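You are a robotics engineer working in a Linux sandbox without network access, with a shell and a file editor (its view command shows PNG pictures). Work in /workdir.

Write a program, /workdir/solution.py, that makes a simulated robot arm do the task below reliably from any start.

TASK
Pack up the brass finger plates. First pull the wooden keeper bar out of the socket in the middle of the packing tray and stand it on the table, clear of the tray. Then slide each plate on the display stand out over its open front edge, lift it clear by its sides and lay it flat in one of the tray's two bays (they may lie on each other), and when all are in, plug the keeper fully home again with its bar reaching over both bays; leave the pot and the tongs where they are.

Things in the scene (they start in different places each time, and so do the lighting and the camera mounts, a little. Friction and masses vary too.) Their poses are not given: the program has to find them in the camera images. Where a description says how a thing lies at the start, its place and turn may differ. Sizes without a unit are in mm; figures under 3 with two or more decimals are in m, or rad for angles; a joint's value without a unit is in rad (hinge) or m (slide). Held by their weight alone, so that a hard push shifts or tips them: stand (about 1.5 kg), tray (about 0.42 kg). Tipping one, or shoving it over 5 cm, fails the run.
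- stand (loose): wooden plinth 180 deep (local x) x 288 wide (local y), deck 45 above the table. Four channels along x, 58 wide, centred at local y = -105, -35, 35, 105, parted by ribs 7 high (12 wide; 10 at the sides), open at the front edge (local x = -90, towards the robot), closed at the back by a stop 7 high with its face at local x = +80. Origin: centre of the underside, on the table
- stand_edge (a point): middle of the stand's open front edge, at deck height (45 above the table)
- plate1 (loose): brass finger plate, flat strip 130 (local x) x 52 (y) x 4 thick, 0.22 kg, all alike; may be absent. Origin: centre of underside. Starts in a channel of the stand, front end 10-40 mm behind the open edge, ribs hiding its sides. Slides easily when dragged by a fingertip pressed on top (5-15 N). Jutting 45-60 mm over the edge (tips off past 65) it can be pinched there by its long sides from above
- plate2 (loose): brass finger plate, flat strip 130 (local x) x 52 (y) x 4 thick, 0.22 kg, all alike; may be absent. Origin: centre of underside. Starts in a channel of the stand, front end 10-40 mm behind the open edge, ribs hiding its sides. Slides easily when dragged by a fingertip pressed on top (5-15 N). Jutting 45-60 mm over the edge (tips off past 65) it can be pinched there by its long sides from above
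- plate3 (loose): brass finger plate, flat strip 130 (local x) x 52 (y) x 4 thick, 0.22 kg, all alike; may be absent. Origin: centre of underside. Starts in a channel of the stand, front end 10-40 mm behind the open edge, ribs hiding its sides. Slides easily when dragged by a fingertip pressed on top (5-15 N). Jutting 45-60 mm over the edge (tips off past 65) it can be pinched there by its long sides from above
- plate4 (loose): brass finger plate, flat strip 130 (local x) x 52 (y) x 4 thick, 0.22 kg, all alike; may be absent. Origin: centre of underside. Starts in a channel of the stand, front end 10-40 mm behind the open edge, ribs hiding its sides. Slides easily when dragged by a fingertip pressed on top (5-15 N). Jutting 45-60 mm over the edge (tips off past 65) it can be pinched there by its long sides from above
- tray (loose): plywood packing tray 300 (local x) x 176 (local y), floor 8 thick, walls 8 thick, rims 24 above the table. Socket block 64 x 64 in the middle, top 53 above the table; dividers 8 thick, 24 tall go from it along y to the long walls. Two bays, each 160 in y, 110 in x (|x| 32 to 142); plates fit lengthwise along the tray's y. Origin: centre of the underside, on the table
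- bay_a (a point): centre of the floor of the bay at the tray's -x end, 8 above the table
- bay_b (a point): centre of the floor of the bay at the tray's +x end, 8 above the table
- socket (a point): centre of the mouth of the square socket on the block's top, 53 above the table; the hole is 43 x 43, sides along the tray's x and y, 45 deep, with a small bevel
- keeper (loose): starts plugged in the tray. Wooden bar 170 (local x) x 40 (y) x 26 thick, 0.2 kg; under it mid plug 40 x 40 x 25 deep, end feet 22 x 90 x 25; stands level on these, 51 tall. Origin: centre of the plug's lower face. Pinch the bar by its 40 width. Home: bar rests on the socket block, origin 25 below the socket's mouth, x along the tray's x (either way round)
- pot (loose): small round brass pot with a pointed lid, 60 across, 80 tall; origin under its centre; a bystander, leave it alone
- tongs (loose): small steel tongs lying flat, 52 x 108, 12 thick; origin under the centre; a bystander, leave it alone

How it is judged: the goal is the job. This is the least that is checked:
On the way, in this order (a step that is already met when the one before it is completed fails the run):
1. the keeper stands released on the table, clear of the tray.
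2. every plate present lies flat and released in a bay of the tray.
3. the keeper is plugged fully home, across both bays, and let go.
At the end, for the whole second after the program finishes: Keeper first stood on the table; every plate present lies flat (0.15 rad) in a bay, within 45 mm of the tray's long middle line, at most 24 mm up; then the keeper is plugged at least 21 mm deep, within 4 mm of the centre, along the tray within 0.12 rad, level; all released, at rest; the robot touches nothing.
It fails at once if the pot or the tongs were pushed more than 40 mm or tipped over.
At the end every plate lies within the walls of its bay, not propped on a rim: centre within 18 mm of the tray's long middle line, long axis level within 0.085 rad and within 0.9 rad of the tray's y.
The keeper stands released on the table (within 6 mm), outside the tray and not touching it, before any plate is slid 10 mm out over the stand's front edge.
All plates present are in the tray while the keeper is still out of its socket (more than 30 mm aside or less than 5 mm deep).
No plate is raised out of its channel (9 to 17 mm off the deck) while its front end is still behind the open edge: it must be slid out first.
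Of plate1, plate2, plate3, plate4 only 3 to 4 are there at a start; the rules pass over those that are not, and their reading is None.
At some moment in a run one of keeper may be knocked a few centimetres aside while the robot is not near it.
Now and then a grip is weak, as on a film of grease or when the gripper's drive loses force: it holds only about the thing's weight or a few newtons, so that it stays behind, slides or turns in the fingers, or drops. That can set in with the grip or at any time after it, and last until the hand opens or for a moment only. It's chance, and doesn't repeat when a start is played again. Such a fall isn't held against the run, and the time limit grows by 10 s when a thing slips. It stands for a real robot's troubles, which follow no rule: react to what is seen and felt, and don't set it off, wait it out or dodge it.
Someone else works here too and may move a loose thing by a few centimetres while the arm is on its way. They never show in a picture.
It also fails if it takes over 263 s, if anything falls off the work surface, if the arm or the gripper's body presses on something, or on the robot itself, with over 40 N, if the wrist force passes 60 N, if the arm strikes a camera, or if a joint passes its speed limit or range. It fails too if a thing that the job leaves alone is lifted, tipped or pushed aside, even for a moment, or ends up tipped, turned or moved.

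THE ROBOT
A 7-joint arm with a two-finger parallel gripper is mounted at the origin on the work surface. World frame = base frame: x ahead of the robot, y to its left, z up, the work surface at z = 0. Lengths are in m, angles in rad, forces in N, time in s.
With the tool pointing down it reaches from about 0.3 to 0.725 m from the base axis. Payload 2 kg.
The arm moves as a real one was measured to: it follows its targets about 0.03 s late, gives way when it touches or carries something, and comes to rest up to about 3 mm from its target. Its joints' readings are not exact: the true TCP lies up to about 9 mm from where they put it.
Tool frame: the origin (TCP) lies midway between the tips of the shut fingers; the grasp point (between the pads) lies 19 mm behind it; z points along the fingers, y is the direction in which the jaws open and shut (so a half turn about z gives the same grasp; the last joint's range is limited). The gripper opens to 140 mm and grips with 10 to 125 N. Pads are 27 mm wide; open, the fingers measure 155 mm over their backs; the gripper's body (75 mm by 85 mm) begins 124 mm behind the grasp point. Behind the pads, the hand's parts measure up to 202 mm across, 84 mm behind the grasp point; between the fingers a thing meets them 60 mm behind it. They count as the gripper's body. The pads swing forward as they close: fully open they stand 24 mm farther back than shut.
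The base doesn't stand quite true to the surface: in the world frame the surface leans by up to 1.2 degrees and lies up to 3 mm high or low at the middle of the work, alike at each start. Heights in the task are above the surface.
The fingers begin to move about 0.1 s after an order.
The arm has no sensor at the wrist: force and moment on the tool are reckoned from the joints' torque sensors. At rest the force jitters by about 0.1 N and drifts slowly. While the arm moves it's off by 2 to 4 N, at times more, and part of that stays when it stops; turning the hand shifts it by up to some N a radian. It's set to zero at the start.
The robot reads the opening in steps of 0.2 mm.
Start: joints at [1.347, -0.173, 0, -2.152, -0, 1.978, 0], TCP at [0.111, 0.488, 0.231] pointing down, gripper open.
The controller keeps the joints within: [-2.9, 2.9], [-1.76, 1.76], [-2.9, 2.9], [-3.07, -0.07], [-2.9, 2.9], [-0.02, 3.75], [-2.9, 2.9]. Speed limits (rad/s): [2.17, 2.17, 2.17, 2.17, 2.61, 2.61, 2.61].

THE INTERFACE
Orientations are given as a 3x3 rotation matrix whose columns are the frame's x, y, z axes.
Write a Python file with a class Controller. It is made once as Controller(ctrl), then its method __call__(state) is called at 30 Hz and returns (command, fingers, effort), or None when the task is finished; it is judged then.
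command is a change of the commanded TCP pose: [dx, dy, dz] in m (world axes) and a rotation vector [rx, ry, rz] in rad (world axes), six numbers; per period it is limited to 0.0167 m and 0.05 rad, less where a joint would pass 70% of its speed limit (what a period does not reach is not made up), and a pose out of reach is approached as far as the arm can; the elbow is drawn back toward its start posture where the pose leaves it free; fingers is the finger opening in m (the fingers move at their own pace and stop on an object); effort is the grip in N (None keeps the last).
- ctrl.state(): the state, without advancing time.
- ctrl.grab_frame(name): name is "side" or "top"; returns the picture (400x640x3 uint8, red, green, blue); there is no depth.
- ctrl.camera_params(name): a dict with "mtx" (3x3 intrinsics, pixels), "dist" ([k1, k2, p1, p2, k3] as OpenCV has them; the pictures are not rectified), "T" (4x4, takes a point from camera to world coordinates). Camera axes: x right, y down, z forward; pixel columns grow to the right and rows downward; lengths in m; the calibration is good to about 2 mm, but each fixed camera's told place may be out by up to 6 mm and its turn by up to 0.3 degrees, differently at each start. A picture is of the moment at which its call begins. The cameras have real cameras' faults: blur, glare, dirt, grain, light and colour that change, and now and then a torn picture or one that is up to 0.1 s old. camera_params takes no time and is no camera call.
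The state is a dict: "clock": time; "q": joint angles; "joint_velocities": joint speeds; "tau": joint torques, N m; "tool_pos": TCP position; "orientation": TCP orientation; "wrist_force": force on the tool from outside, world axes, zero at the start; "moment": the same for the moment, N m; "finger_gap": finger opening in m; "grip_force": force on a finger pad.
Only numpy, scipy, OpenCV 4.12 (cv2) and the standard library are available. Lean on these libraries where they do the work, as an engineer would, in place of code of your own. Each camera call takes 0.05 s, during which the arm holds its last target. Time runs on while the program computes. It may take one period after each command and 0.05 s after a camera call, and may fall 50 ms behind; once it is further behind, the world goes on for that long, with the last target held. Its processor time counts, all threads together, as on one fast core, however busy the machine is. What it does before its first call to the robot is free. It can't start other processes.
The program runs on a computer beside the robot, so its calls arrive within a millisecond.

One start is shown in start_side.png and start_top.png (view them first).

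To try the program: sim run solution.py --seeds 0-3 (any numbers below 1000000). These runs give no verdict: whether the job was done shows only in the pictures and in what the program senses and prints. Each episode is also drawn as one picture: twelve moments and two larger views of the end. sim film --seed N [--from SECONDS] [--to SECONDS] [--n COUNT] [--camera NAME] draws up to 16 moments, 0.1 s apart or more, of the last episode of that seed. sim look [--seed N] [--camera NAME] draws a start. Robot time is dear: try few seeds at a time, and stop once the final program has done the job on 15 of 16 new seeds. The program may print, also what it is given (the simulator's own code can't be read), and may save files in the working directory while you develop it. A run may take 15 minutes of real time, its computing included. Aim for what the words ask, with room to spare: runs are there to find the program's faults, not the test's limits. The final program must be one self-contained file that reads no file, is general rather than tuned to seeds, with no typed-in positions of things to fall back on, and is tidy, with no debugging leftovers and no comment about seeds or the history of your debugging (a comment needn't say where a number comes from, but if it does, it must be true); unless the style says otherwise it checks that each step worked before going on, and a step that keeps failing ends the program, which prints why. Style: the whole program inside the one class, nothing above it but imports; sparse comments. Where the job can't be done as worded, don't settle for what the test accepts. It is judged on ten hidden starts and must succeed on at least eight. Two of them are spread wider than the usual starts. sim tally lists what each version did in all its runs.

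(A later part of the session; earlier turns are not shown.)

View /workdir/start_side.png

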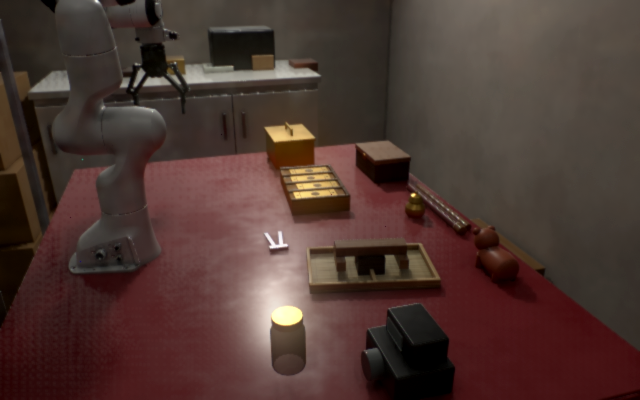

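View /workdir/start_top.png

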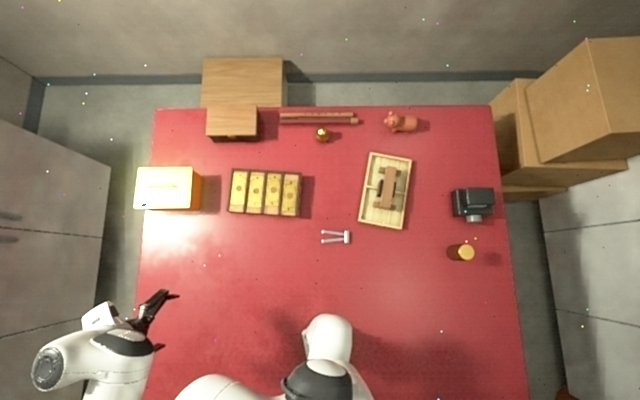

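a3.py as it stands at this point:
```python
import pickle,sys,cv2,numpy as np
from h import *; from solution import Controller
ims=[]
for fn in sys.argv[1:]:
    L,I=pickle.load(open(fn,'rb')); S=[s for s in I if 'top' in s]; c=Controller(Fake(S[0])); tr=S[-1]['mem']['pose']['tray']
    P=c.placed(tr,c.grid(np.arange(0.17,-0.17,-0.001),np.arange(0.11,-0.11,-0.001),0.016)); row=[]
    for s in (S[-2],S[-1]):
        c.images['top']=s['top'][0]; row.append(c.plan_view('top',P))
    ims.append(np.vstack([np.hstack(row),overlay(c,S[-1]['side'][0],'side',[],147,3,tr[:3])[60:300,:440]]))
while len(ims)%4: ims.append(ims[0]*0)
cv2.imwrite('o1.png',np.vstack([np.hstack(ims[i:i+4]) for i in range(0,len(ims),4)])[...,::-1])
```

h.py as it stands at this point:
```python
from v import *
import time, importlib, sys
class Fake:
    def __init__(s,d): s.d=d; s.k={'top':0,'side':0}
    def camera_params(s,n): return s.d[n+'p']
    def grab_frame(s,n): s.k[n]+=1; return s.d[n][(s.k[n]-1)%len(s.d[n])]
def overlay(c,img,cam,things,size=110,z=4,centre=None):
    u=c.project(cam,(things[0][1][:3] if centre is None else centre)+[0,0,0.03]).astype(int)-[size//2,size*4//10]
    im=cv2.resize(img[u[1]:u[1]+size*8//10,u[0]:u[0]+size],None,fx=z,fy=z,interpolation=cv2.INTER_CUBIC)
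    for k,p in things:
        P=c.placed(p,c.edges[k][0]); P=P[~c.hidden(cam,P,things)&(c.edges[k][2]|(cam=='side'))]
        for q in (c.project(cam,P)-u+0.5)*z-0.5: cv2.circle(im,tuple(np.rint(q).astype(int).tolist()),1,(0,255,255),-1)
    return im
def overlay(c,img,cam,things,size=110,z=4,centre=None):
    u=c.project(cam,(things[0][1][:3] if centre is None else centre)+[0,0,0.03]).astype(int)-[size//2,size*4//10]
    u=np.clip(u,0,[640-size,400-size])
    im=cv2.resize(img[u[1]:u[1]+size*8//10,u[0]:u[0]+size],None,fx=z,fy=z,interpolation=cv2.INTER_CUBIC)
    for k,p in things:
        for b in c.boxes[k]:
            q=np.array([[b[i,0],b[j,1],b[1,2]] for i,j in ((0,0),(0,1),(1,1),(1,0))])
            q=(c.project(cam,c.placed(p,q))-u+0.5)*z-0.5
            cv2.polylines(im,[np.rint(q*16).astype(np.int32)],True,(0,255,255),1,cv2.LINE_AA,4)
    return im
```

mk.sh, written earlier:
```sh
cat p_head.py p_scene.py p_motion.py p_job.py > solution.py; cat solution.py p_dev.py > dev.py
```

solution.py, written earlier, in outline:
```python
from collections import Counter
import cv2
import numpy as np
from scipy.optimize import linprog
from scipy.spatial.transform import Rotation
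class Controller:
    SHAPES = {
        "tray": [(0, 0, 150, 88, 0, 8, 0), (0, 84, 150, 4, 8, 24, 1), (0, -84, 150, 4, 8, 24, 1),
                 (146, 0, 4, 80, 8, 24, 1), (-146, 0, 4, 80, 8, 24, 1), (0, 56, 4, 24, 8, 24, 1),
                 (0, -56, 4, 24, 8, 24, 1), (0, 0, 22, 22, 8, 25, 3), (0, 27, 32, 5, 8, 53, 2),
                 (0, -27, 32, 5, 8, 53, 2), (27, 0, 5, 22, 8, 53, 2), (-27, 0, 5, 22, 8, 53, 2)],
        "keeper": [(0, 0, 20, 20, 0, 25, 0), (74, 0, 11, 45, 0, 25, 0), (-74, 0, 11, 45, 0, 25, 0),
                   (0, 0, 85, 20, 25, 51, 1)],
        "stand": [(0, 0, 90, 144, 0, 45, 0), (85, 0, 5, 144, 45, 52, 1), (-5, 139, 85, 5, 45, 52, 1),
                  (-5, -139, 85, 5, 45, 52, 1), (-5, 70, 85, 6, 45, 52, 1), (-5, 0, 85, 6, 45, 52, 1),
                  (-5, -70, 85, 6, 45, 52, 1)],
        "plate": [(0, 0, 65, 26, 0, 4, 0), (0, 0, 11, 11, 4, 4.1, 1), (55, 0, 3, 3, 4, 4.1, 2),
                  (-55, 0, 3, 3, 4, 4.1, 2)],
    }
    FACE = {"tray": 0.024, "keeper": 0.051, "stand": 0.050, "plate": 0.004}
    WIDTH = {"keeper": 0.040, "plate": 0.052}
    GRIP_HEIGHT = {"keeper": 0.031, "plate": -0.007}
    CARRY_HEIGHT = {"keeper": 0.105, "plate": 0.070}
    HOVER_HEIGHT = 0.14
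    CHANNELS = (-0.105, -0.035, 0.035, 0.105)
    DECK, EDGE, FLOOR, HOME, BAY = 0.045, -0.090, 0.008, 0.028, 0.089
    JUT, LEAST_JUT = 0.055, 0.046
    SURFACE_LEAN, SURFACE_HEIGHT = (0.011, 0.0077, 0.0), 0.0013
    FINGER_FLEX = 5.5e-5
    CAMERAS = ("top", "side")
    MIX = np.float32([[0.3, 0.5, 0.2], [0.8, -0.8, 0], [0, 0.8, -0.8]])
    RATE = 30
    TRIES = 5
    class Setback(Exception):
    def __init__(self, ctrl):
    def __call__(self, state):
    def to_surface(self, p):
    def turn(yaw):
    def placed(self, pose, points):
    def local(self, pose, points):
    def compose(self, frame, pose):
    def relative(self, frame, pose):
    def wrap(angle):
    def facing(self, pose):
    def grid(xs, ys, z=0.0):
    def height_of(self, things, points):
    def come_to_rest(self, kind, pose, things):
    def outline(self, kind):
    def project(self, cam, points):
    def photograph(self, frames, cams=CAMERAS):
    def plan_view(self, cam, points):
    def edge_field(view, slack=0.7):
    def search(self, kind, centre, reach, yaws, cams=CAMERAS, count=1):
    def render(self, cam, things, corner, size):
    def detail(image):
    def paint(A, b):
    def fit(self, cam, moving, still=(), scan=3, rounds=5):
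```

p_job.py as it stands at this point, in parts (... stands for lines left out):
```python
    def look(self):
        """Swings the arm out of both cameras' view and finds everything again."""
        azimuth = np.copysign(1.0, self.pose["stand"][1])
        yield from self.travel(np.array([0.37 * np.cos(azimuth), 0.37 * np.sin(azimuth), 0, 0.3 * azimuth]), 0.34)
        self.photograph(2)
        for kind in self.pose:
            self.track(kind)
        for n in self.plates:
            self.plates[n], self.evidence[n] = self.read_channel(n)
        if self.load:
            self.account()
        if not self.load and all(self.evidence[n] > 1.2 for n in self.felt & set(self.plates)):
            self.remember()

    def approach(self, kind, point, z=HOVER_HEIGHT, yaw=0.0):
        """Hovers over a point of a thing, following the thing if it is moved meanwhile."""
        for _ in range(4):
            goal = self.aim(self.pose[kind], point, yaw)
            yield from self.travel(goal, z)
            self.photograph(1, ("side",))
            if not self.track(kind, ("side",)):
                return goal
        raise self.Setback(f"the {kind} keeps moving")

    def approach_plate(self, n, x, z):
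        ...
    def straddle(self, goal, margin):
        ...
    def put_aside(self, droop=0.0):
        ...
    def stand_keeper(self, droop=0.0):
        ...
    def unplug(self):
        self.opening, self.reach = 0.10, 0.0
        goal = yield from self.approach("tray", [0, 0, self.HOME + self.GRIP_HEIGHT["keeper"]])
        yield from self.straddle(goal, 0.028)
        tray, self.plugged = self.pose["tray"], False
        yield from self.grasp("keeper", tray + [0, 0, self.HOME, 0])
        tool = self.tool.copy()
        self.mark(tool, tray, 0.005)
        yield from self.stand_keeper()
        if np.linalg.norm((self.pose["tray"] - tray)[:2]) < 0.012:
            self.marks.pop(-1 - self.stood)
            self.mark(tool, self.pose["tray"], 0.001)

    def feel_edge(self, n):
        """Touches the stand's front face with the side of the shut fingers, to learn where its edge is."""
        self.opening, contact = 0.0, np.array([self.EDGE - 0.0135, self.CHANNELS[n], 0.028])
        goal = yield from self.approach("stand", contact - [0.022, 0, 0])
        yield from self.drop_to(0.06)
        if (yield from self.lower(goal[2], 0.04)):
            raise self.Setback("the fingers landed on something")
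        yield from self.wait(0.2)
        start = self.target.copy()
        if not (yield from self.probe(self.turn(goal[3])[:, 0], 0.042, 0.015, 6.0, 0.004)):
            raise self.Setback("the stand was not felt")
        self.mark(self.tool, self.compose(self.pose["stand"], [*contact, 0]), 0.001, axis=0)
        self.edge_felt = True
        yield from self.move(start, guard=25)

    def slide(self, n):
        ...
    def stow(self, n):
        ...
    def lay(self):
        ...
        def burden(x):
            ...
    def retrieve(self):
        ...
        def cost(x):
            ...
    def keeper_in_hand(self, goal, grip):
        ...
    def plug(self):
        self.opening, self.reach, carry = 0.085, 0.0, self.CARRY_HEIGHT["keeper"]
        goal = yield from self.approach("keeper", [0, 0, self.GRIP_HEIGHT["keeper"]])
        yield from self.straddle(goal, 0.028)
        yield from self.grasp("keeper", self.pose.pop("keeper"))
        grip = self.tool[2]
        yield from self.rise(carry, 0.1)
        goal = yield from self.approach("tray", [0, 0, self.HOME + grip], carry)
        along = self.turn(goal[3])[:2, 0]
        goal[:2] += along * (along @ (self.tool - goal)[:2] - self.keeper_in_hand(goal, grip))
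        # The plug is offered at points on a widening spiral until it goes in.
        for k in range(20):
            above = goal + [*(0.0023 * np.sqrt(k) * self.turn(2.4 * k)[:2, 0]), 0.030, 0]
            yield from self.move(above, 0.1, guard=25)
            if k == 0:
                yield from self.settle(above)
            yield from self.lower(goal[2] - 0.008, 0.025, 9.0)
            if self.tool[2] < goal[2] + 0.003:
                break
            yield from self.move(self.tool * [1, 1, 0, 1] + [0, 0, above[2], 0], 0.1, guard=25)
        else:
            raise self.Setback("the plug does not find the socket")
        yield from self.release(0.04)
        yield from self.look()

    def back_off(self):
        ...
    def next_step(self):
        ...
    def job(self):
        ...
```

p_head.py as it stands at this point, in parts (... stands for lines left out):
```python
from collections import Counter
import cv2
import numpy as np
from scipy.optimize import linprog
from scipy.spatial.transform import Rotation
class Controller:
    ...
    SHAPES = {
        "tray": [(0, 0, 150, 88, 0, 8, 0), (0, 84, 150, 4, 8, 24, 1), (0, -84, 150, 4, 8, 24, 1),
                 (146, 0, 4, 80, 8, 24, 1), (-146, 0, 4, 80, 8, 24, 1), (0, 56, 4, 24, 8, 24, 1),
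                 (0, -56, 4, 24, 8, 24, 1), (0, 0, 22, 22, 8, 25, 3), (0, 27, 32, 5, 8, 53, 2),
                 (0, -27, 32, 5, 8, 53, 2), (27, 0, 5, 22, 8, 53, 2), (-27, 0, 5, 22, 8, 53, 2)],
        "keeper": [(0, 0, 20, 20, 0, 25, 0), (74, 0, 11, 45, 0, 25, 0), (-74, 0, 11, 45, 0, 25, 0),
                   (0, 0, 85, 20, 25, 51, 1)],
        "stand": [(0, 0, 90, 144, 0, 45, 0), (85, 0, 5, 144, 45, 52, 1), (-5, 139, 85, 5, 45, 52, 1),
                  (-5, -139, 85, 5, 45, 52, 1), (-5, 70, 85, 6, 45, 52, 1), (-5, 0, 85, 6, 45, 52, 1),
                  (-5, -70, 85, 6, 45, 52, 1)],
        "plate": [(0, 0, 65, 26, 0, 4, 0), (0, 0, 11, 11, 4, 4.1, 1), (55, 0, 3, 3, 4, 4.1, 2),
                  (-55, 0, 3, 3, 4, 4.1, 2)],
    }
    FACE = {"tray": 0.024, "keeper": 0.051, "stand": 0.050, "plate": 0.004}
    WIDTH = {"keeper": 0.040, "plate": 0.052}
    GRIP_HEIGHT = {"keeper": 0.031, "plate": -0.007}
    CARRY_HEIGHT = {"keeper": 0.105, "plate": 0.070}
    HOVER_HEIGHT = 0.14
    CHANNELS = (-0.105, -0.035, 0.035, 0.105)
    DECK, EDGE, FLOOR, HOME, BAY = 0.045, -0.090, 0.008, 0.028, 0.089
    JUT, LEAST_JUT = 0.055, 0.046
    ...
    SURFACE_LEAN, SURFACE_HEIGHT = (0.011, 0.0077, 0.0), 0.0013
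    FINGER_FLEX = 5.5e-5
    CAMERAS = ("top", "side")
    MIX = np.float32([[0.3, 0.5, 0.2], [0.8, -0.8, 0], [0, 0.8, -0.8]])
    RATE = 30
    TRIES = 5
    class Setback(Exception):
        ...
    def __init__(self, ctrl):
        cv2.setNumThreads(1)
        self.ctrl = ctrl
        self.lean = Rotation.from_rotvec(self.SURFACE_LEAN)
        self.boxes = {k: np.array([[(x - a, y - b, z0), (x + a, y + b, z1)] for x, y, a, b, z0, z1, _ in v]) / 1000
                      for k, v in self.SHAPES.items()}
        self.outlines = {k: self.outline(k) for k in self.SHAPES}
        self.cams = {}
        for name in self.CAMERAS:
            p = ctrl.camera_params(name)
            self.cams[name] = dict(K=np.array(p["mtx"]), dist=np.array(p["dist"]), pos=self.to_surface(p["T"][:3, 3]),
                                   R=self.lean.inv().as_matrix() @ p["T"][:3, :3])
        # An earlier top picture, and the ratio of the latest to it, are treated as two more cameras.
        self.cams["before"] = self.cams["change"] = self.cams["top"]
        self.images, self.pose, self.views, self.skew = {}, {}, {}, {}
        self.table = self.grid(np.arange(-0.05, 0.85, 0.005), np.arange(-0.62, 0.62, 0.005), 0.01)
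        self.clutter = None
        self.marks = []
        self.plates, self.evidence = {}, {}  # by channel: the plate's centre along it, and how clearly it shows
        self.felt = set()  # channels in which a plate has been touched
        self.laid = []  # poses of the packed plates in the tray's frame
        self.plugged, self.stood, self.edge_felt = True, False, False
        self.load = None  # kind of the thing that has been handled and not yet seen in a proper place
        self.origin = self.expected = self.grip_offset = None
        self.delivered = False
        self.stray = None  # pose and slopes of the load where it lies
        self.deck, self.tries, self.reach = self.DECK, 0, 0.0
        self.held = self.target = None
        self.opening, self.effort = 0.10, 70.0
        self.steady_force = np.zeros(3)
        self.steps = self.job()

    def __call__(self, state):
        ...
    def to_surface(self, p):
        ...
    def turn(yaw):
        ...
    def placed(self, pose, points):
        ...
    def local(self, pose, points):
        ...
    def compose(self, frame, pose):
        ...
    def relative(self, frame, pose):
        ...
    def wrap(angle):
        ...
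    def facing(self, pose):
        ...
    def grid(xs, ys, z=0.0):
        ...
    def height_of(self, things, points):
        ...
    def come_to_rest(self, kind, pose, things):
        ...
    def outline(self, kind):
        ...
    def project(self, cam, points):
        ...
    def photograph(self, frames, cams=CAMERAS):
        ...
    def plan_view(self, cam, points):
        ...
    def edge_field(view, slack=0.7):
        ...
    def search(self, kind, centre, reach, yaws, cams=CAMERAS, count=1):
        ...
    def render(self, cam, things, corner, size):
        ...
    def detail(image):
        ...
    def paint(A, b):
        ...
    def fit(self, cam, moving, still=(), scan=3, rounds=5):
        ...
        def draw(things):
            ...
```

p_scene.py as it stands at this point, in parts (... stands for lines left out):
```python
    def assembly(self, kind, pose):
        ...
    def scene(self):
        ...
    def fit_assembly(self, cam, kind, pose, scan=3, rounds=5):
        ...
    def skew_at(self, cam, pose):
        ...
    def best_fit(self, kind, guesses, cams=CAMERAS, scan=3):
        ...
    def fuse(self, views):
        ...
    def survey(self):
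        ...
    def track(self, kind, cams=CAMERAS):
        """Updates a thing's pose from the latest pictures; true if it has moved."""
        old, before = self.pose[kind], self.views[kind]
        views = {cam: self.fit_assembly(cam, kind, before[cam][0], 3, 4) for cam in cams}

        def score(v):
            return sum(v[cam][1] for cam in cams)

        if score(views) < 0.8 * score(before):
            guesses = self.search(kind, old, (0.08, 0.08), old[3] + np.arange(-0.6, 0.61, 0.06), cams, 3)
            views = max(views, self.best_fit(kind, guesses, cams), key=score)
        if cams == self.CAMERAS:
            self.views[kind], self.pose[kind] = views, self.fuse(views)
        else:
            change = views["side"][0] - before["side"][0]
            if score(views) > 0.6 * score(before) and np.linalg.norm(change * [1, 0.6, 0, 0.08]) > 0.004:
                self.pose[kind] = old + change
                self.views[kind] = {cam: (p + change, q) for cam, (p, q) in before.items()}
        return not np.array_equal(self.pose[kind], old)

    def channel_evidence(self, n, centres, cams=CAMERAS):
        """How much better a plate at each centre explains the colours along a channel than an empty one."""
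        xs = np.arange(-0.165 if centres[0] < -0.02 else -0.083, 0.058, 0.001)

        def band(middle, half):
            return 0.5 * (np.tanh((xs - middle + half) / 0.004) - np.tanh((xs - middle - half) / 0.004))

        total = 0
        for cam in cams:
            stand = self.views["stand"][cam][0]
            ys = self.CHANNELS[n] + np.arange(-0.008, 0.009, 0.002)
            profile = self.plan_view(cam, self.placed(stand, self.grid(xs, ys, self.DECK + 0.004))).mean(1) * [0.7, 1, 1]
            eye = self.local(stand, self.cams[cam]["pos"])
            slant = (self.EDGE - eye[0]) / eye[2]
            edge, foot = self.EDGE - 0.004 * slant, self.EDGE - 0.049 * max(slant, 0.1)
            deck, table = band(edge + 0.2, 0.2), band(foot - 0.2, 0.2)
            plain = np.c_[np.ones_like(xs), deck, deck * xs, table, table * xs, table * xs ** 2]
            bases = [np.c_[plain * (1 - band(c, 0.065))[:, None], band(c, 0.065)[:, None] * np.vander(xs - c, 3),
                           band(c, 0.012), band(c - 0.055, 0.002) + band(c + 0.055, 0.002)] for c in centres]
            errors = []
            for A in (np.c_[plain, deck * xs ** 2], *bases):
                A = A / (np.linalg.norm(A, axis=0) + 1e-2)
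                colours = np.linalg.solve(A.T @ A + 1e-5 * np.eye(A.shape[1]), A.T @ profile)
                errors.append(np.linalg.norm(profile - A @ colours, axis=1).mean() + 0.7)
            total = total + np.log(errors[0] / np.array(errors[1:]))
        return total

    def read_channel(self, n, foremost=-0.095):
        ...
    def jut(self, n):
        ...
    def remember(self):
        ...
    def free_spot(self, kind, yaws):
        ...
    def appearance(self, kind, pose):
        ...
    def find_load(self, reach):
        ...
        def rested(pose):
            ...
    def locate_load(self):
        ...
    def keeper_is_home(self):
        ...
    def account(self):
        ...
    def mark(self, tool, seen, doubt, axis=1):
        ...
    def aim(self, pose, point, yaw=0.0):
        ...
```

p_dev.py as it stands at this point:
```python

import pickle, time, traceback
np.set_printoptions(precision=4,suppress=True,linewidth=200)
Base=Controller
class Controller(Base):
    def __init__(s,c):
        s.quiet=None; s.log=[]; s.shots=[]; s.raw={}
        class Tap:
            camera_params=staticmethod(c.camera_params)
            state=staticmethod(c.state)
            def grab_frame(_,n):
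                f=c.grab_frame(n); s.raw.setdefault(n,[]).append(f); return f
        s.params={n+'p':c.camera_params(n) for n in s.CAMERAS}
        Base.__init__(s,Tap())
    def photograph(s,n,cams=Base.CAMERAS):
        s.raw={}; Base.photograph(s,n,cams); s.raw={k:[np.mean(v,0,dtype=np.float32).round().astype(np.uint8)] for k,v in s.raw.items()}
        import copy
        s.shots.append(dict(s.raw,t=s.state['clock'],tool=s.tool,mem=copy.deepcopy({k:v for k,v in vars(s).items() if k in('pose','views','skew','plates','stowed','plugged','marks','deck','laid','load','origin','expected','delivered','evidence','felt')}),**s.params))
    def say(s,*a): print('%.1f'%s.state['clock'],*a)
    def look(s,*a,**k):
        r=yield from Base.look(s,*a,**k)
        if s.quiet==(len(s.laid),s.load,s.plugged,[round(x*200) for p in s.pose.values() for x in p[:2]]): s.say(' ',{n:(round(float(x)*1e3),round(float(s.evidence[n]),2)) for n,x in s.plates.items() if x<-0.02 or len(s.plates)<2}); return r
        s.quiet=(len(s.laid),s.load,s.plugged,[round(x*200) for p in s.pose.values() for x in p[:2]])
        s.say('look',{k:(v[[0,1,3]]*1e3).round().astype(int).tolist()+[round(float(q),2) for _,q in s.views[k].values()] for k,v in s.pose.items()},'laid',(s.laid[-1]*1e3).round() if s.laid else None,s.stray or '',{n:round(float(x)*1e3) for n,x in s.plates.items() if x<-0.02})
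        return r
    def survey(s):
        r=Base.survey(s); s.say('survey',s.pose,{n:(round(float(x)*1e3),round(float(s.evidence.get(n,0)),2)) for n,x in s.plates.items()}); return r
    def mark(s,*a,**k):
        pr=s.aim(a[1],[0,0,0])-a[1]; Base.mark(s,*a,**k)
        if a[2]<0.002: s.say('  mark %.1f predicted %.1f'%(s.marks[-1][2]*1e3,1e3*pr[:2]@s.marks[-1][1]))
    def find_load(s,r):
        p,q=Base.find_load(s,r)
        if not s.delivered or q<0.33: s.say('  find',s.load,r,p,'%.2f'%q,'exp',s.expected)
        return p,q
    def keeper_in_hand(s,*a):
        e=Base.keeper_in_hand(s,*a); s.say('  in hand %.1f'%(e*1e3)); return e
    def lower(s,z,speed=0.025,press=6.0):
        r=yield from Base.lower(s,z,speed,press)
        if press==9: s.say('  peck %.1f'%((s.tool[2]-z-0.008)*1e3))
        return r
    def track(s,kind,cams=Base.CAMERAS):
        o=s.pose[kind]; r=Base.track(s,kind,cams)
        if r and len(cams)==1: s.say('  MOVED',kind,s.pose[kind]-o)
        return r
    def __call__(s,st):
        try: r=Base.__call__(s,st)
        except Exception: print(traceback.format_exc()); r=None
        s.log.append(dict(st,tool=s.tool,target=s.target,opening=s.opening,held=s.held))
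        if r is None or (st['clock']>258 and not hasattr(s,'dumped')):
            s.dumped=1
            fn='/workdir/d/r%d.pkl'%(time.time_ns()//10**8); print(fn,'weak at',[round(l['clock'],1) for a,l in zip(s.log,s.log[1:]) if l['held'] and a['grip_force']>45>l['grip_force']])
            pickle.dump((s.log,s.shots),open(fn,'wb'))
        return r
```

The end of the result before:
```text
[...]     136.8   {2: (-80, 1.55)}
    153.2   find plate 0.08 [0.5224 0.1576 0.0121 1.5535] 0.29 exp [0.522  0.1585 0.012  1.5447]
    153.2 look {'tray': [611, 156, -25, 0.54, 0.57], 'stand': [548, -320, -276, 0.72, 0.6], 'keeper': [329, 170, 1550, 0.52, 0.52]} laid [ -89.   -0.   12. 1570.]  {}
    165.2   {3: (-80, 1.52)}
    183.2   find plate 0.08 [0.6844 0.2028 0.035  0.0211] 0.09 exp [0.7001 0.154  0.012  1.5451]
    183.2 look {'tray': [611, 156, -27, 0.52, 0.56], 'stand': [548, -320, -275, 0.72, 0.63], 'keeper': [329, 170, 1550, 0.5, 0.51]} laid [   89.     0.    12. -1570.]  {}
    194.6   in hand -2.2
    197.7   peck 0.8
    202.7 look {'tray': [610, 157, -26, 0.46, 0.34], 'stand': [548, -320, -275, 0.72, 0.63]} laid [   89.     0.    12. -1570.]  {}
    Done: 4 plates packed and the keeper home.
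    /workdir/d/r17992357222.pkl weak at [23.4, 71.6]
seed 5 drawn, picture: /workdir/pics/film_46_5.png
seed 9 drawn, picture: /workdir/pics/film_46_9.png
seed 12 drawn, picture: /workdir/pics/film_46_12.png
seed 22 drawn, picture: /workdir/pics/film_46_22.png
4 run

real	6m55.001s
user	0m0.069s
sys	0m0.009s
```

```bash
cd /workdir; cat > a6.py <<'E'
import pickle,glob,numpy as np,sys
np.set_printoptions(precision=1,suppress=True,linewidth=220)
for fn in sorted(glob.glob(sys.argv[1])+glob.glob('d/r*.pkl')):
    L,I=pickle.load(open(fn,'rb')); g=lambda k:np.array([l[k] for l in L]); t=g('clock'); T=g('tool'); G=g('target')
    m=g('grip_force')>45; e=np.flatnonzero(np.diff(m.astype(int))); a,b=e[-2:]
    if L[b]['finger_gap']>0.042 or t[b]<100: continue
    i=a+np.flatnonzero((T[a:b,2]<0.0855)&(t[a:b]>t[a]+2.5))[0]; j=a+np.flatnonzero((T[a:b,2]<0.074)&(t[a:b]>t[a]+2.5))[0]
    R=np.array([[np.cos(T[b,3]),-np.sin(T[b,3])],[np.sin(T[b,3]),np.cos(T[b,3])]])
    print(fn[-10:],np.sign(T[b,1]),'first tool-target',(T[i]-G[i])[:2]@R*1e3,'entered - first target',(T[j]-G[i])[:2]@R*1e3,'entered-first tool',(T[j]-T[i])[:2]@R*1e3,'yaw vs tray %.3f'%(T[b,3]-I[-1]['mem']['pose']['tray'][3]))
E
python3 a6.py 'old/r*.pkl'; python3 a3.py d/r*.pkl; sim film --seed 9 --from 62.5 --to 86 --n 12
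```

View /workdir/o1.png

```text
356755.pkl 1.0 first tool-target [-1.5 -1.3] entered - first target [-1.4 -1.4] entered-first tool [ 0.1 -0. ] yaw vs tray 0.002
357086.pkl 1.0 first tool-target [-1.7 -1.1] entered - first target [ 3.1 -3. ] entered-first tool [ 4.7 -1.9] yaw vs tray 0.001
357212.pkl -1.0 first tool-target [-1.6  1.1] entered - first target [ 2.1 -3.1] entered-first tool [ 3.7 -4.2] yaw vs tray 0.004
357222.pkl 1.0 first tool-target [ 0.1 -0.2] entered - first target [-2.1 -0. ] entered-first tool [-2.2  0.2] yaw vs tray -0.001
286338.pkl 1.0 first tool-target [-0. -1.] entered - first target [-1.3 -0.8] entered-first tool [-1.3  0.2] yaw vs tray 0.000
286706.pkl -1.0 first tool-target [-0.3  0.4] entered - first target [-1.5 -1.9] entered-first tool [-1.2 -2.3] yaw vs tray -0.000
286824.pkl 1.0 first tool-target [-0.7 -1. ] entered - first target [-2.  -0.6] entered-first tool [-1.3  0.4] yaw vs tray -0.000
351294.pkl 1.0 first tool-target [-1.6 -1. ] entered - first target [ 3.7 -2.7] entered-first tool [ 5.2 -1.7] yaw vs tray -0.001
351634.pkl 1.0 first tool-target [-1.9 -0.8] entered - first target [-1.7 -1. ] entered-first tool [ 0.1 -0.2] yaw vs tray -0.001
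351832.pkl -1.0 first tool-target [-0.5  0.3] entered - first target [-0.8 -2.5] entered-first tool [-0.3 -2.7] yaw vs tray 0.002
352088.pkl -1.0 first tool-target [-2.   0.5] entered - first target [-0.7 -3. ] entered-first tool [ 1.3 -3.5] yaw vs tray -0.002
picture: /workdir/pics/part_0_9.png
```

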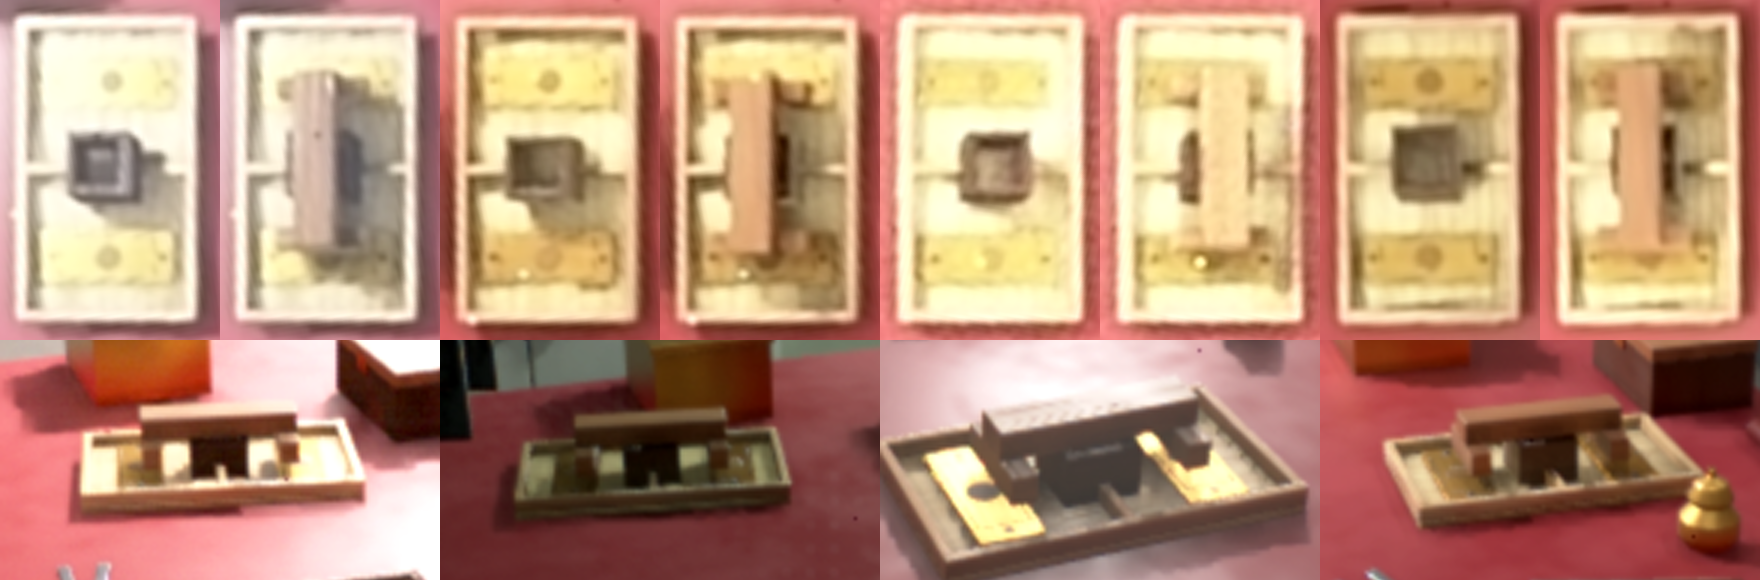

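```bash
cd /workdir; python3 - <<'E'
s=open('p_job.py').read()
s=s.replace('''        # The plug is offered''','''        # The arm creeps sideways as it starts down; that is measured just over the socket and taken out.
        yield from self.move(goal + [0, 0, 0.040, 0], 0.1)
        yield from self.lower(goal[2] + 0.031)
        goal[:2] += (goal - self.tool)[:2]
        # The plug is offered''').replace('''            if k == 0:
                yield from self.settle(above)
''','')
a=s.index("        tool = self.tool.copy()\n        self.mark(tool, tray"); b=s.index("    def feel_edge")
s=s[:a]+'''        self.pull = self.tool.copy(), tray
        yield from self.stand_keeper()

'''+s[b:]
s=s.replace('''        for n in self.plates:
            self.plates[n], self.evidence[n] = self.read_channel(n)
''','''        for n in self.plates:
            self.plates[n], self.evidence[n] = self.read_channel(n)
        if self.pull:
            # The pinch may nudge the tray, so it is compared with the tray as seen now, unless that has been moved.
            (tool, tray), self.pull = self.pull, None
            nudged = np.linalg.norm((self.pose["tray"] - tray)[:2]) < 0.012
            self.mark(tool, *((self.pose["tray"], 0.001) if nudged else (tray, 0.005)))
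''')
open('p_job.py','w').write(s)
s=open('p_head.py').read()
s=s.replace("        self.marks = []\n","        self.marks, self.pull = [], None\n")
open('p_head.py','w').write(s)
E
sh mk.sh; cat > e8.py <<'E'
from h import *; from solution import Controller
from multiprocessing import Pool
np.set_printoptions(precision=1,suppress=True,linewidth=200)
def f(fn):
    rng=np.random.default_rng(1); out=[]
    L,I=pickle.load(open(fn,'rb'))
    for j,s in enumerate(I[1:]):
        full='top' in s
        if full and j%4: continue
        c=Controller(Fake(s)); cams=c.CAMERAS if full else ('side',); c.photograph(1,cams); vars(c).update(pickle.loads(pickle.dumps(s['mem'])))
        for kind in (list(c.pose) if full else [min(c.pose,key=lambda k:np.linalg.norm((c.pose[k]-s['tool'])[:2]))]):
            if full: c.track(kind)
            true=c.pose[kind].copy(); a=rng.uniform(0,7); r=rng.uniform(0.02,0.05); d=np.array([r*np.cos(a),r*np.sin(a),0,rng.uniform(-0.2,0.2)])
            c.pose[kind]=true+d; c.views[kind]={k:(p+d,q) for k,(p,q) in c.views[kind].items()}
            c.track(kind,cams); out.append((fn[-10:],s['t'],full,kind,(c.pose[kind]-true)[[0,1,3]]*1e3,d*1e3))
    return out
R=sum(Pool(4).map(f,sorted(glob.glob('d/r*.pkl'))+sorted(glob.glob('old/r179923[5]*.pkl'))),[])
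for full in (0,1):
  for k in ('tray','stand','keeper'):
    E=np.array([r[4] for r in R if r[2]==full and r[3]==k]); print(full,k,len(E),np.percentile(abs(E),[50,90,100],axis=0).tolist().__repr__()[:0],np.percentile(abs(E),[50,90,100],axis=0).ravel())
for r in R:
    if np.linalg.norm(r[4][:2])>6: print(*r)
E
export OMP_NUM_THREADS=1 OPENBLAS_NUM_THREADS=1; python3 e8.py
```

```text
0 tray 45  [  0.2   0.4   2.8   0.8   0.9   7.7  13.2  31.9 192.3]
0 stand 66  [ 0.2  0.3  1.8  1.4  1.1  9.8 18.5 13.7 33.1]
0 keeper 8  [0.2 0.1 0.9 0.9 0.3 5.7 0.9 0.5 9.4]
1 tray 19  [0.1 0.3 0.3 0.3 0.9 0.8 0.9 1.9 1. ]
1 stand 19  [0.3 0.2 0.7 2.2 0.6 5.2 2.9 2.3 8.6]
1 keeper 17  [0.  0.1 0.3 0.1 0.2 0.7 0.2 1.4 1. ]
357212.pkl 98.7667 False tray [-13.2  31.9 192.3] [-13.2  31.9   0.  192.3]
357222.pkl 17.525 False tray [  5.   -5.  -13.3] [ 27.5  10.3   0.  -30.7]
351832.pkl 95.375 False stand [ 3.6 13.7 33.1] [ 25.4 -28.8   0.  166.9]
352088.pkl 105.9 False stand [ 18.5  -7.9 -13.7] [ 34.5   9.8   0.  -16.3]
```

```bash
cd /workdir; python3 - <<'E'
s=open('p_scene.py').read()
a=s.index("        if cams == self.CAMERAS:"); b=s.index("    def channel_evidence")
s=s[:a]+'''        if cams == self.CAMERAS:
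            self.views[kind], self.pose[kind] = views, self.fuse(views)
            return True
        change = views["side"][0] - before["side"][0]
        if score(views) < 0.5 * score(before):
            return False
        if np.linalg.norm(change * [1, 0.6, 0, 0.08]) < 0.004:
            return True
        self.pose[kind] = old + change
        self.views[kind] = {cam: (p + change, q) for cam, (p, q) in before.items()}
        return False

'''+s[b:]
s=s.replace('"""Updates a thing\'s pose from the latest pictures; true if it has moved."""','"""Updates a thing\'s pose from the latest pictures. From the side alone: false if it has moved or is unclear."""')
open('p_scene.py','w').write(s)
s=open('p_job.py').read()
s=s.replace('''        for _ in range(4):
            goal = self.aim(self.pose[kind], point, yaw)
            yield from self.travel(goal, z)
            self.photograph(1, ("side",))
            if not self.track(kind, ("side",)):
                return goal
''','''        for n in range(4):
            goal, pose = self.aim(self.pose[kind], point, yaw), self.pose[kind]
            yield from self.travel(goal, z)
            self.photograph(1, ("side",))
            if self.track(kind, ("side",)) or (n and np.array_equal(pose, self.pose[kind])):
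                return goal
            if not self.held:
                yield from self.look()
''')
open('p_job.py','w').write(s)
s=open('p_dev.py').read()
s=s.replace("if r and len(cams)==1:","if not r:")
open('p_dev.py','w').write(s)
E
sh mk.sh; mv d/r* old/
(cat dev.py; echo "SALT=1; PLAN=[('keeper',2,(2.6,4.6)),('plate',1,(0.6,1.1)),('plate',3,(3.3,5.2))]"; cat p_fault.py) > fault.py
time sim run fault.py --seeds 14,16,17,21
```

```text
seed 14: ran (202.89 s, 14.74 s of it while the program computed)
  peaks (forces smoothed over 0.04 s; joint_speed as a share of its limit): {'wrist_N': 11.25, 'joint_speed': 0.49}; upsets: ['keeper knocked at 20.2 s']
  printed:
    {('keeper', 2): 4.048958154332984, ('plate', 1): 0.9797807458151828, ('plate', 3): 4.6839065383651395}
    0.0 survey {'tray': array([0.5642, 0.2505, 0.    , 0.111 ]), 'stand': array([ 0.5578, -0.2459,  0.    ,  0.1456])} {0: (1, 2.1), 1: (5, 2.3), 2: (3, 1.94), 3: (-11, 0.42)}
    20.7   mark -9.8 predicted 0.0
    20.7 look {'tray': [563, 254, 107, 0.53, 0.57], 'stand': [558, -246, 146, 0.69, 0.46]} laid None (array([ 0.279 ,  0.208 , -0.    ,  1.6859]), array([0., 0.])) {}
    33.4 INJECTED DROP keeper [0.2703 0.2362 0.0372 1.6801]
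    34 s, picking up the keeper: the keeper slipped out of the fingers
    38.6   find keeper 0.08 [ 0.2665  0.2449  0.     -1.4546] 0.51 exp [0.2687 0.2446 0.0043 1.6803]
    38.6   {}
    56.8 look {'tray': [563, 254, 108, 0.53, 0.56], 'stand': [558, -246, 146, 0.68, 0.47], 'keeper': [267, 245, 1676, 0.51, 0.5]} laid None  {}
    56.8   mark -3.6 predicted -0.0
    63.4   mark -2.7 predicted 1.6
    75.3   {1: (-79, 1.58), 3: (-21, 0.24)}
    81 s, packing the plate from channel 2: the grip is weak
    84.6   find plate 0.08 [ 0.4849 -0.2856  0.0486  0.1625] 0.30 exp [ 0.4848 -0.2925  0.045   0.1499]
    84.6   {1: (-78, 1.64)}
    91.9 INJECTED DROP plate [ 0.4458 -0.3067  0.0691  0.1556]
    92 s, packing the plate from channel 2: the plate slipped out of the fingers
    95.6   find plate 0.08 [ 0.4856 -0.2819  0.0488  0.1196] 0.19 exp [ 0.4861 -0.2878  0.0751  0.166 ]
    95.6   {1: (-76, 1.63)}
    114.1 look {'tray': [564, 254, 108, 0.52, 0.54], 'stand': [558, -246, 147, 0.69, 0.45], 'keeper': [267, 245, 1675, 0.51, 0.5]} laid [  -90.    -0.     8. -1532.]  {}
    126.1   {0: (-79, 1.59)}
    136.7 INJECTED DROP plate [0.5709 0.2062 0.0693 1.6806]
    137 s, packing the plate from channel 1: the plate slipped out of the fingers
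    141.7   find plate 0.08 [0.563  0.2545 0.053  1.6386] 0.54 exp [0.5578 0.2445 0.0752 1.6787]
    141.7 look {'tray': [564, 254, 112, 0.45, 0.46], 'stand': [558, -246, 147, 0.7, 0.48], 'keeper': [267, 245, 1675, 0.51, 0.5]} laid [  -90.    -0.     8. -1532.] (array([0.563 , 0.2545, 0.053 , 1.6386]), array([-0., -0.])) {}
    149 s, picking up the plate: the fingers shut to 63 mm, which is not the plate's width
    153.8   find plate 0.08 [0.5625 0.2555 0.053  1.6325] 0.52 exp [0.563  0.2545 0.053  1.6386]
    153.8   {}
    161 s, picking up the plate: the fingers shut to 63 mm, which is not the plate's width
    165.7   find plate 0.08 [0.5624 0.2555 0.053  1.6362] 0.51 exp [0.5625 0.2555 0.053  1.6325]
    165.7   {}
    173 s, picking up the plate: the fingers shut to 63 mm, which is not the plate's width
    177.7   find plate 0.08 [0.5623 0.2548 0.053  1.6375] 0.51 exp [0.5624 0.2555 0.053  1.6362]
    177.7   {}
    184 s, picking up the plate: the fingers shut to 63 mm, which is not the plate's width
    189.3   find plate 0.08 [ 0.5621  0.2552  0.053  -1.5041] 0.50 exp [0.5623 0.2548 0.053  1.6375]
    189.3   {}
    196 s, picking up the plate: the fingers shut to 62 mm, which is not the plate's width
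    200.9   find plate 0.08 [0.5619 0.2556 0.053  1.6388] 0.50 exp [0.5621 0.2552 0.053  1.6375]
    200.9   {}
    Stopped: picking up the plate keeps failing.
    /workdir/d/r17992362016.pkl weak at [33.5, 92.1, 136.9]
seed 16: ran (171.66 s, 12.66 s of it while the program computed)
  peaks (forces smoothed over 0.04 s; joint_speed as a share of its limit): {'wrist_N': 13.43, 'joint_speed': 0.5}
  printed:
    {('keeper', 2): 3.3670879700351817, ('plate', 1): 1.039530189783898, ('plate', 3): 4.099566500637131}
    0.0 survey {'tray': array([0.5521, 0.2426, 0.    , 0.174 ]), 'stand': array([ 0.5551, -0.2748,  0.    , -0.0646])} {0: (7, 2.38), 1: (4, 0.49), 2: (-8, 2.42), 3: (-5, 2.19)}
    20.9   mark -1.0 predicted 0.0
    20.9 look {'tray': [552, 243, 170, 0.52, 0.61], 'stand': [555, -275, -65, 0.64, 0.42], 'keeper': [242, 240, 1731, 0.56, 0.58]} laid None  {1: -24}
    20.9   mark -6.4 predicted 0.0
    27.4   mark 0.9 predicted 4.8
    39.0   {1: (-24, 0.53), 2: (-79, 1.99)}
    46.0 INJECTED DROP plate [ 0.4445 -0.2313  0.0687 -0.0501]
    46 s, packing the plate from channel 3: the plate slipped out of the fingers
    49.7   find plate 0.08 [ 0.4796 -0.2199  0.0492 -0.0534] 0.47 exp [ 0.4795 -0.2239  0.0751 -0.0125]
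    49.7 look {'tray': [552, 243, 170, 0.52, 0.61], 'stand': [555, -274, -67, 0.52, 0.34], 'keeper': [242, 240, 1730, 0.56, 0.58]} laid None (array([ 0.4796, -0.2199,  0.0492, -0.0534]), array([0.006 , 0.1742])) {1: -24}
    67.1   {1: (-23, 0.44)}
    78.8 INJECTED DROP plate [0.4652 0.253  0.0696 1.741 ]
    79 s, picking up the plate: the plate slipped out of the fingers
    83.8   find plate 0.08 [ 0.4635  0.2265  0.008  -1.3672] 0.55 exp [0.4694 0.2255 0.0701 1.7402]
    83.8 look {'tray': [552, 243, 172, 0.51, 0.57], 'stand': [555, -275, -66, 0.64, 0.45], 'keeper': [242, 240, 1728, 0.56, 0.57]} laid [  -90.    -1.     8. -1539.]  {1: -23}
    96.1   {0: (-79, 2.01), 1: (-23, 0.37)}
    116.0 look {'tray': [552, 243, 170, 0.52, 0.58], 'stand': [555, -274, -64, 0.64, 0.48], 'keeper': [242, 240, 1730, 0.56, 0.58]} laid [   89.     2.     8. -1540.]  {1: -24}
    128.0   {1: (-23, 0.49), 3: (-79, 2.14)}
    145.3   find plate 0.08 [ 0.4706  0.2295  0.0121 -1.4027] 0.24 exp [0.4642 0.2281 0.012  1.7411]
    145.3 look {'tray': [552, 243, 170, 0.53, 0.6], 'stand': [555, -275, -63, 0.64, 0.54], 'keeper': [242, 240, 1730, 0.56, 0.57]} laid [  -89.    -0.    12. -1570.]  {1: -23}
    153.9   {}
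    164.9 INJECTED DROP keeper [0.5544 0.2434 0.1026 0.1861]
    165 s, plugging the keeper: the keeper slipped out of the fingers
    169.4 look {'tray': [552, 243, 175, 0.42, 0.37], 'stand': [555, -275, -64, 0.64, 0.54]} laid [  -89.    -0.    12. -1570.]  {}
    Done: 3 plates packed and the keeper home.
    /workdir/d/r17992361547.pkl weak at [46.1, 79.0, 165.1]
seed 17: stopped at 263.01 s: out of time (263.01 s, 16.44 s of it while the program computed)
  peaks (forces smoothed over 0.04 s; joint_speed as a share of its limit): {'wrist_N': 12.42, 'joint_speed': 0.63}; upsets: ['keeper knocked at 20.2 s']
  printed:
    {('keeper', 2): 4.2474481165228735, ('plate', 1): 0.9103718234755683, ('plate', 3): 4.394311493592605}
    0.0 survey {'tray': array([ 0.5363, -0.2508,  0.    ,  0.0551]), 'stand': array([ 0.562 ,  0.2472,  0.    , -0.0527])} {0: (-10, 1.86), 1: (12, 1.8), 2: (2, 1.9), 3: (6, 0.48)}
    22.3   mark -10.8 predicted 0.0
    22.3 look {'tray': [537, -243, 58, 0.55, 0.51], 'stand': [562, 247, -52, 0.64, 0.53]} laid None (array([ 0.2186, -0.2555, -0.    , -1.517 ]), array([0., 0.])) {}
    35.0 INJECTED DROP keeper [ 0.2555 -0.2348  0.0343 -1.5145]
    35 s, picking up the keeper: the keeper slipped out of the fingers
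    39.9   find keeper 0.08 [ 0.2541 -0.2237  0.     -1.5172] 0.55 exp [ 0.2541 -0.2247  0.0008 -1.5147]
    39.9   {}
    57.7 look {'tray': [537, -243, 58, 0.52, 0.51], 'stand': [562, 246, -52, 0.66, 0.53], 'keeper': [254, -225, -1512, 0.56, 0.46]} laid None  {}
    57.7   mark 1.9 predicted -0.0
    64.9   mark 7.5 predicted 2.9
    76.3   {0: (-79, 1.44)}
    83.2 INJECTED DROP plate [ 0.4495  0.1384  0.0687 -0.0534]
    83 s, packing the plate from channel 1: the plate slipped out of the fingers
    87.0   find plate 0.08 [ 0.4061  0.1601  0.0225 -0.18  ] 0.34 exp [ 0.4791  0.1408  0.0754 -0.0756]
    87.0 look {'tray': [537, -244, 58, 0.52, 0.51], 'stand': [562, 246, -52, 0.67, 0.57], 'keeper': [254, -225, -1512, 0.56, 0.47]} laid None (array([ 0.4061,  0.1601,  0.0225, -0.18  ]), array([ 0.3571, -0.    ])) {}
    94 s, picking up the plate: the fingers shut to 0 mm, which is not the plate's width
    97.3   find plate 0.08 [ 0.366   0.1506  0.     -0.0621] 0.69 exp [ 0.4061  0.1601  0.0225 -0.18  ]
    97.3   {}
    104 s, picking up the plate: the grip is weak
    108.0   find plate 0.08 [ 0.3658  0.1532  0.     -0.0696] 0.68 exp [ 0.366   0.1506 -0.     -0.0621]
    108.0   {}
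    127.1 look {'tray': [537, -244, 58, 0.52, 0.5], 'stand': [562, 246, -51, 0.66, 0.57], 'keeper': [254, -225, -1512, 0.56, 0.48]} laid [ -89.    1.    8. 1569.]  {}
    139.0   {2: (-79, 1.69)}
    149.2 INJECTED DROP plate [ 0.5379 -0.2166  0.0688 -1.5115]
    149 s, packing the plate from channel 3: the plate slipped out of the fingers
    153.9   find plate 0.08 [ 0.5337 -0.2448  0.053  -1.5624] 0.47 exp [ 0.5492 -0.2454  0.0769 -1.512 ]
    153.9 look {'tray': [537, -243, 58, 0.46, 0.44], 'stand': [562, 246, -51, 0.68, 0.59], 'keeper': [254, -225, -1513, 0.56, 0.46]} laid [ -89.    1.    8. 1569.] (array([ 0.5337, -0.2448,  0.053 , -1.5624]), array([-0., -0.])) {}
    161 s, picking up the plate: the fingers shut to 63 mm, which is not the plate's width
    165.6   find plate 0.08 [ 0.5328 -0.2742  0.053   1.5449] 0.44 exp [ 0.5337 -0.2448  0.053  -1.5624]
    165.6   {}
    183.1   {}
    202.5   {}
    221.6 look {'tray': [536, -243, 53, 0.53, 0.52], 'stand': [562, 245, -51, 0.67, 0.6], 'keeper': [254, -225, -1513, 0.56, 0.46]} laid [  89.    3.    8. 1570.]  {}
    233.5   {1: (-79, 1.48)}
    250.7   find plate 0.08 [ 0.4607 -0.2609  0.0121 -1.5841] 0.13 exp [ 0.4475 -0.248   0.012   1.6245]
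    250.7 look {'tray': [536, -243, 54, 0.54, 0.55], 'stand': [562, 246, -51, 0.69, 0.63], 'keeper': [254, -225, -1512, 0.56, 0.46]} laid [ -89.    0.   12. 1570.]  {}
    /workdir/d/r17992362964.pkl weak at [35.1, 83.4, 149.3]
    259.4   {}
seed 21: ran (161.47 s, 15.03 s of it while the program computed)
  peaks (forces smoothed over 0.04 s; joint_speed as a share of its limit): {'wrist_N': 11.09, 'joint_speed': 0.49}; upsets: ['keeper knocked at 34.0 s']
  printed:
    {('keeper', 2): 3.161341120090759, ('plate', 1): 0.809240223354259, ('plate', 3): 4.869701381838718}
    0.0 survey {'tray': array([ 0.5683, -0.2441,  0.    ,  0.2057]), 'stand': array([0.5458, 0.2651, 0.    , 0.1305])} {0: (7, 2.04), 1: (3, 0.59), 2: (4, 2.66), 3: (12, 2.31)}
    21.7   mark -7.1 predicted 0.0
    21.7 look {'tray': [568, -241, 207, 0.53, 0.39], 'stand': [546, 265, 130, 0.66, 0.55], 'keeper': [267, -202, -1368, 0.6, 0.49]} laid None  {}
    21.7   mark -10.5 predicted 0.0
    28.8   mark -4.6 predicted -7.7
    40.6 look {'tray': [568, -241, 208, 0.52, 0.39], 'stand': [546, 265, 129, 0.65, 0.54], 'keeper': [219, -256, -1367, 0.62, 0.48]} laid None  {2: -80}
    47.4 INJECTED DROP plate [0.4227 0.2774 0.0688 0.129 ]
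    48 s, packing the plate from channel 3: the plate slipped out of the fingers
    51.0   find plate 0.08 [ 0.3885  0.2937  0.0225 -0.0193] 0.21 exp [0.4618 0.2894 0.0753 0.1283]
    51.0   find plate 0.25 [0.3672 0.2815 0.     0.1046] 0.52 exp [0.4618 0.2894 0.0753 0.1283]
    51.0 look {'tray': [568, -241, 207, 0.51, 0.39], 'stand': [546, 265, 130, 0.67, 0.55], 'keeper': [219, -256, -1366, 0.62, 0.48]} laid None (array([ 0.3672,  0.2815, -0.    ,  0.1046]), array([0., 0.])) {}
    71.9 look {'tray': [568, -241, 208, 0.48, 0.35], 'stand': [546, 265, 130, 0.68, 0.56], 'keeper': [219, -256, -1366, 0.63, 0.48]} laid [  -89.     3.     8. -1568.]  {}
    84.2   {3: (-81, 1.4)}
    94.9 INJECTED DROP plate [ 0.5521 -0.2131  0.0687 -1.3617]
    95 s, packing the plate from channel 4: the plate slipped out of the fingers
    99.4   find plate 0.08 [ 0.5694 -0.2678  0.053  -1.4115] 0.37 exp [ 0.5684 -0.2524  0.0767 -1.3632]
    99.4 look {'tray': [568, -241, 207, 0.46, 0.32], 'stand': [546, 265, 130, 0.68, 0.58], 'keeper': [219, -256, -1366, 0.62, 0.48]} laid [  -89.     3.     8. -1568.] (array([ 0.5694, -0.2678,  0.053 , -1.4115]), array([0., 0.])) {}
    107 s, picking up the plate: the fingers shut to 63 mm, which is not the plate's width
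    112.1   find plate 0.08 [ 0.5649 -0.2406  0.053  -1.4248] 0.39 exp [ 0.5694 -0.2678  0.053  -1.4115]
    112.1   {}
    119 s, picking up the plate: the fingers shut to 63 mm, which is not the plate's width
    124.0   find plate 0.08 [ 0.5646 -0.2404  0.053  -1.4323] 0.40 exp [ 0.5649 -0.2406  0.053  -1.4248]
    124.0   {}
    131 s, picking up the plate: the fingers shut to 63 mm, which is not the plate's width
    135.5   find plate 0.08 [ 0.5646 -0.2399  0.053  -1.4324] 0.40 exp [ 0.5646 -0.2404  0.053  -1.4323]
    135.5   {}
    142 s, picking up the plate: the fingers shut to 64 mm, which is not the plate's width
    147.1   find plate 0.08 [ 0.5643 -0.2398  0.053  -1.425 ] 0.39 exp [ 0.5646 -0.2399  0.053  -1.4324]
    147.1   {}
    154 s, picking up the plate: the fingers shut to 63 mm, which is not the plate's width
    158.9   find plate 0.08 [ 0.5643 -0.2395  0.053  -1.4438] 0.39 exp [ 0.5643 -0.2398  0.053  -1.425 ]
    158.9 look {'tray': [567, -240, 197, 0.49, 0.32], 'stand': [546, 265, 130, 0.69, 0.58], 'keeper': [219, -256, -1366, 0.63, 0.48]} laid [  -89.     3.     8. -1568.] (array([ 0.5643, -0.2395,  0.053 , -1.4438]), array([-0., -0.])) {}
    Stopped: picking up the plate keeps failing.
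    /workdir/d/r17992361220.pkl weak at [47.5, 95.0]
seed 14 drawn, picture: /workdir/pics/film_50_14.png
seed 16 drawn, picture: /workdir/pics/film_50_16.png
seed 17 drawn, picture: /workdir/pics/film_50_17.png
seed 21 drawn, picture: /workdir/pics/film_50_21.png
4 run

real	7m41.885s
user	0m0.037s
sys	0m0.019s
```

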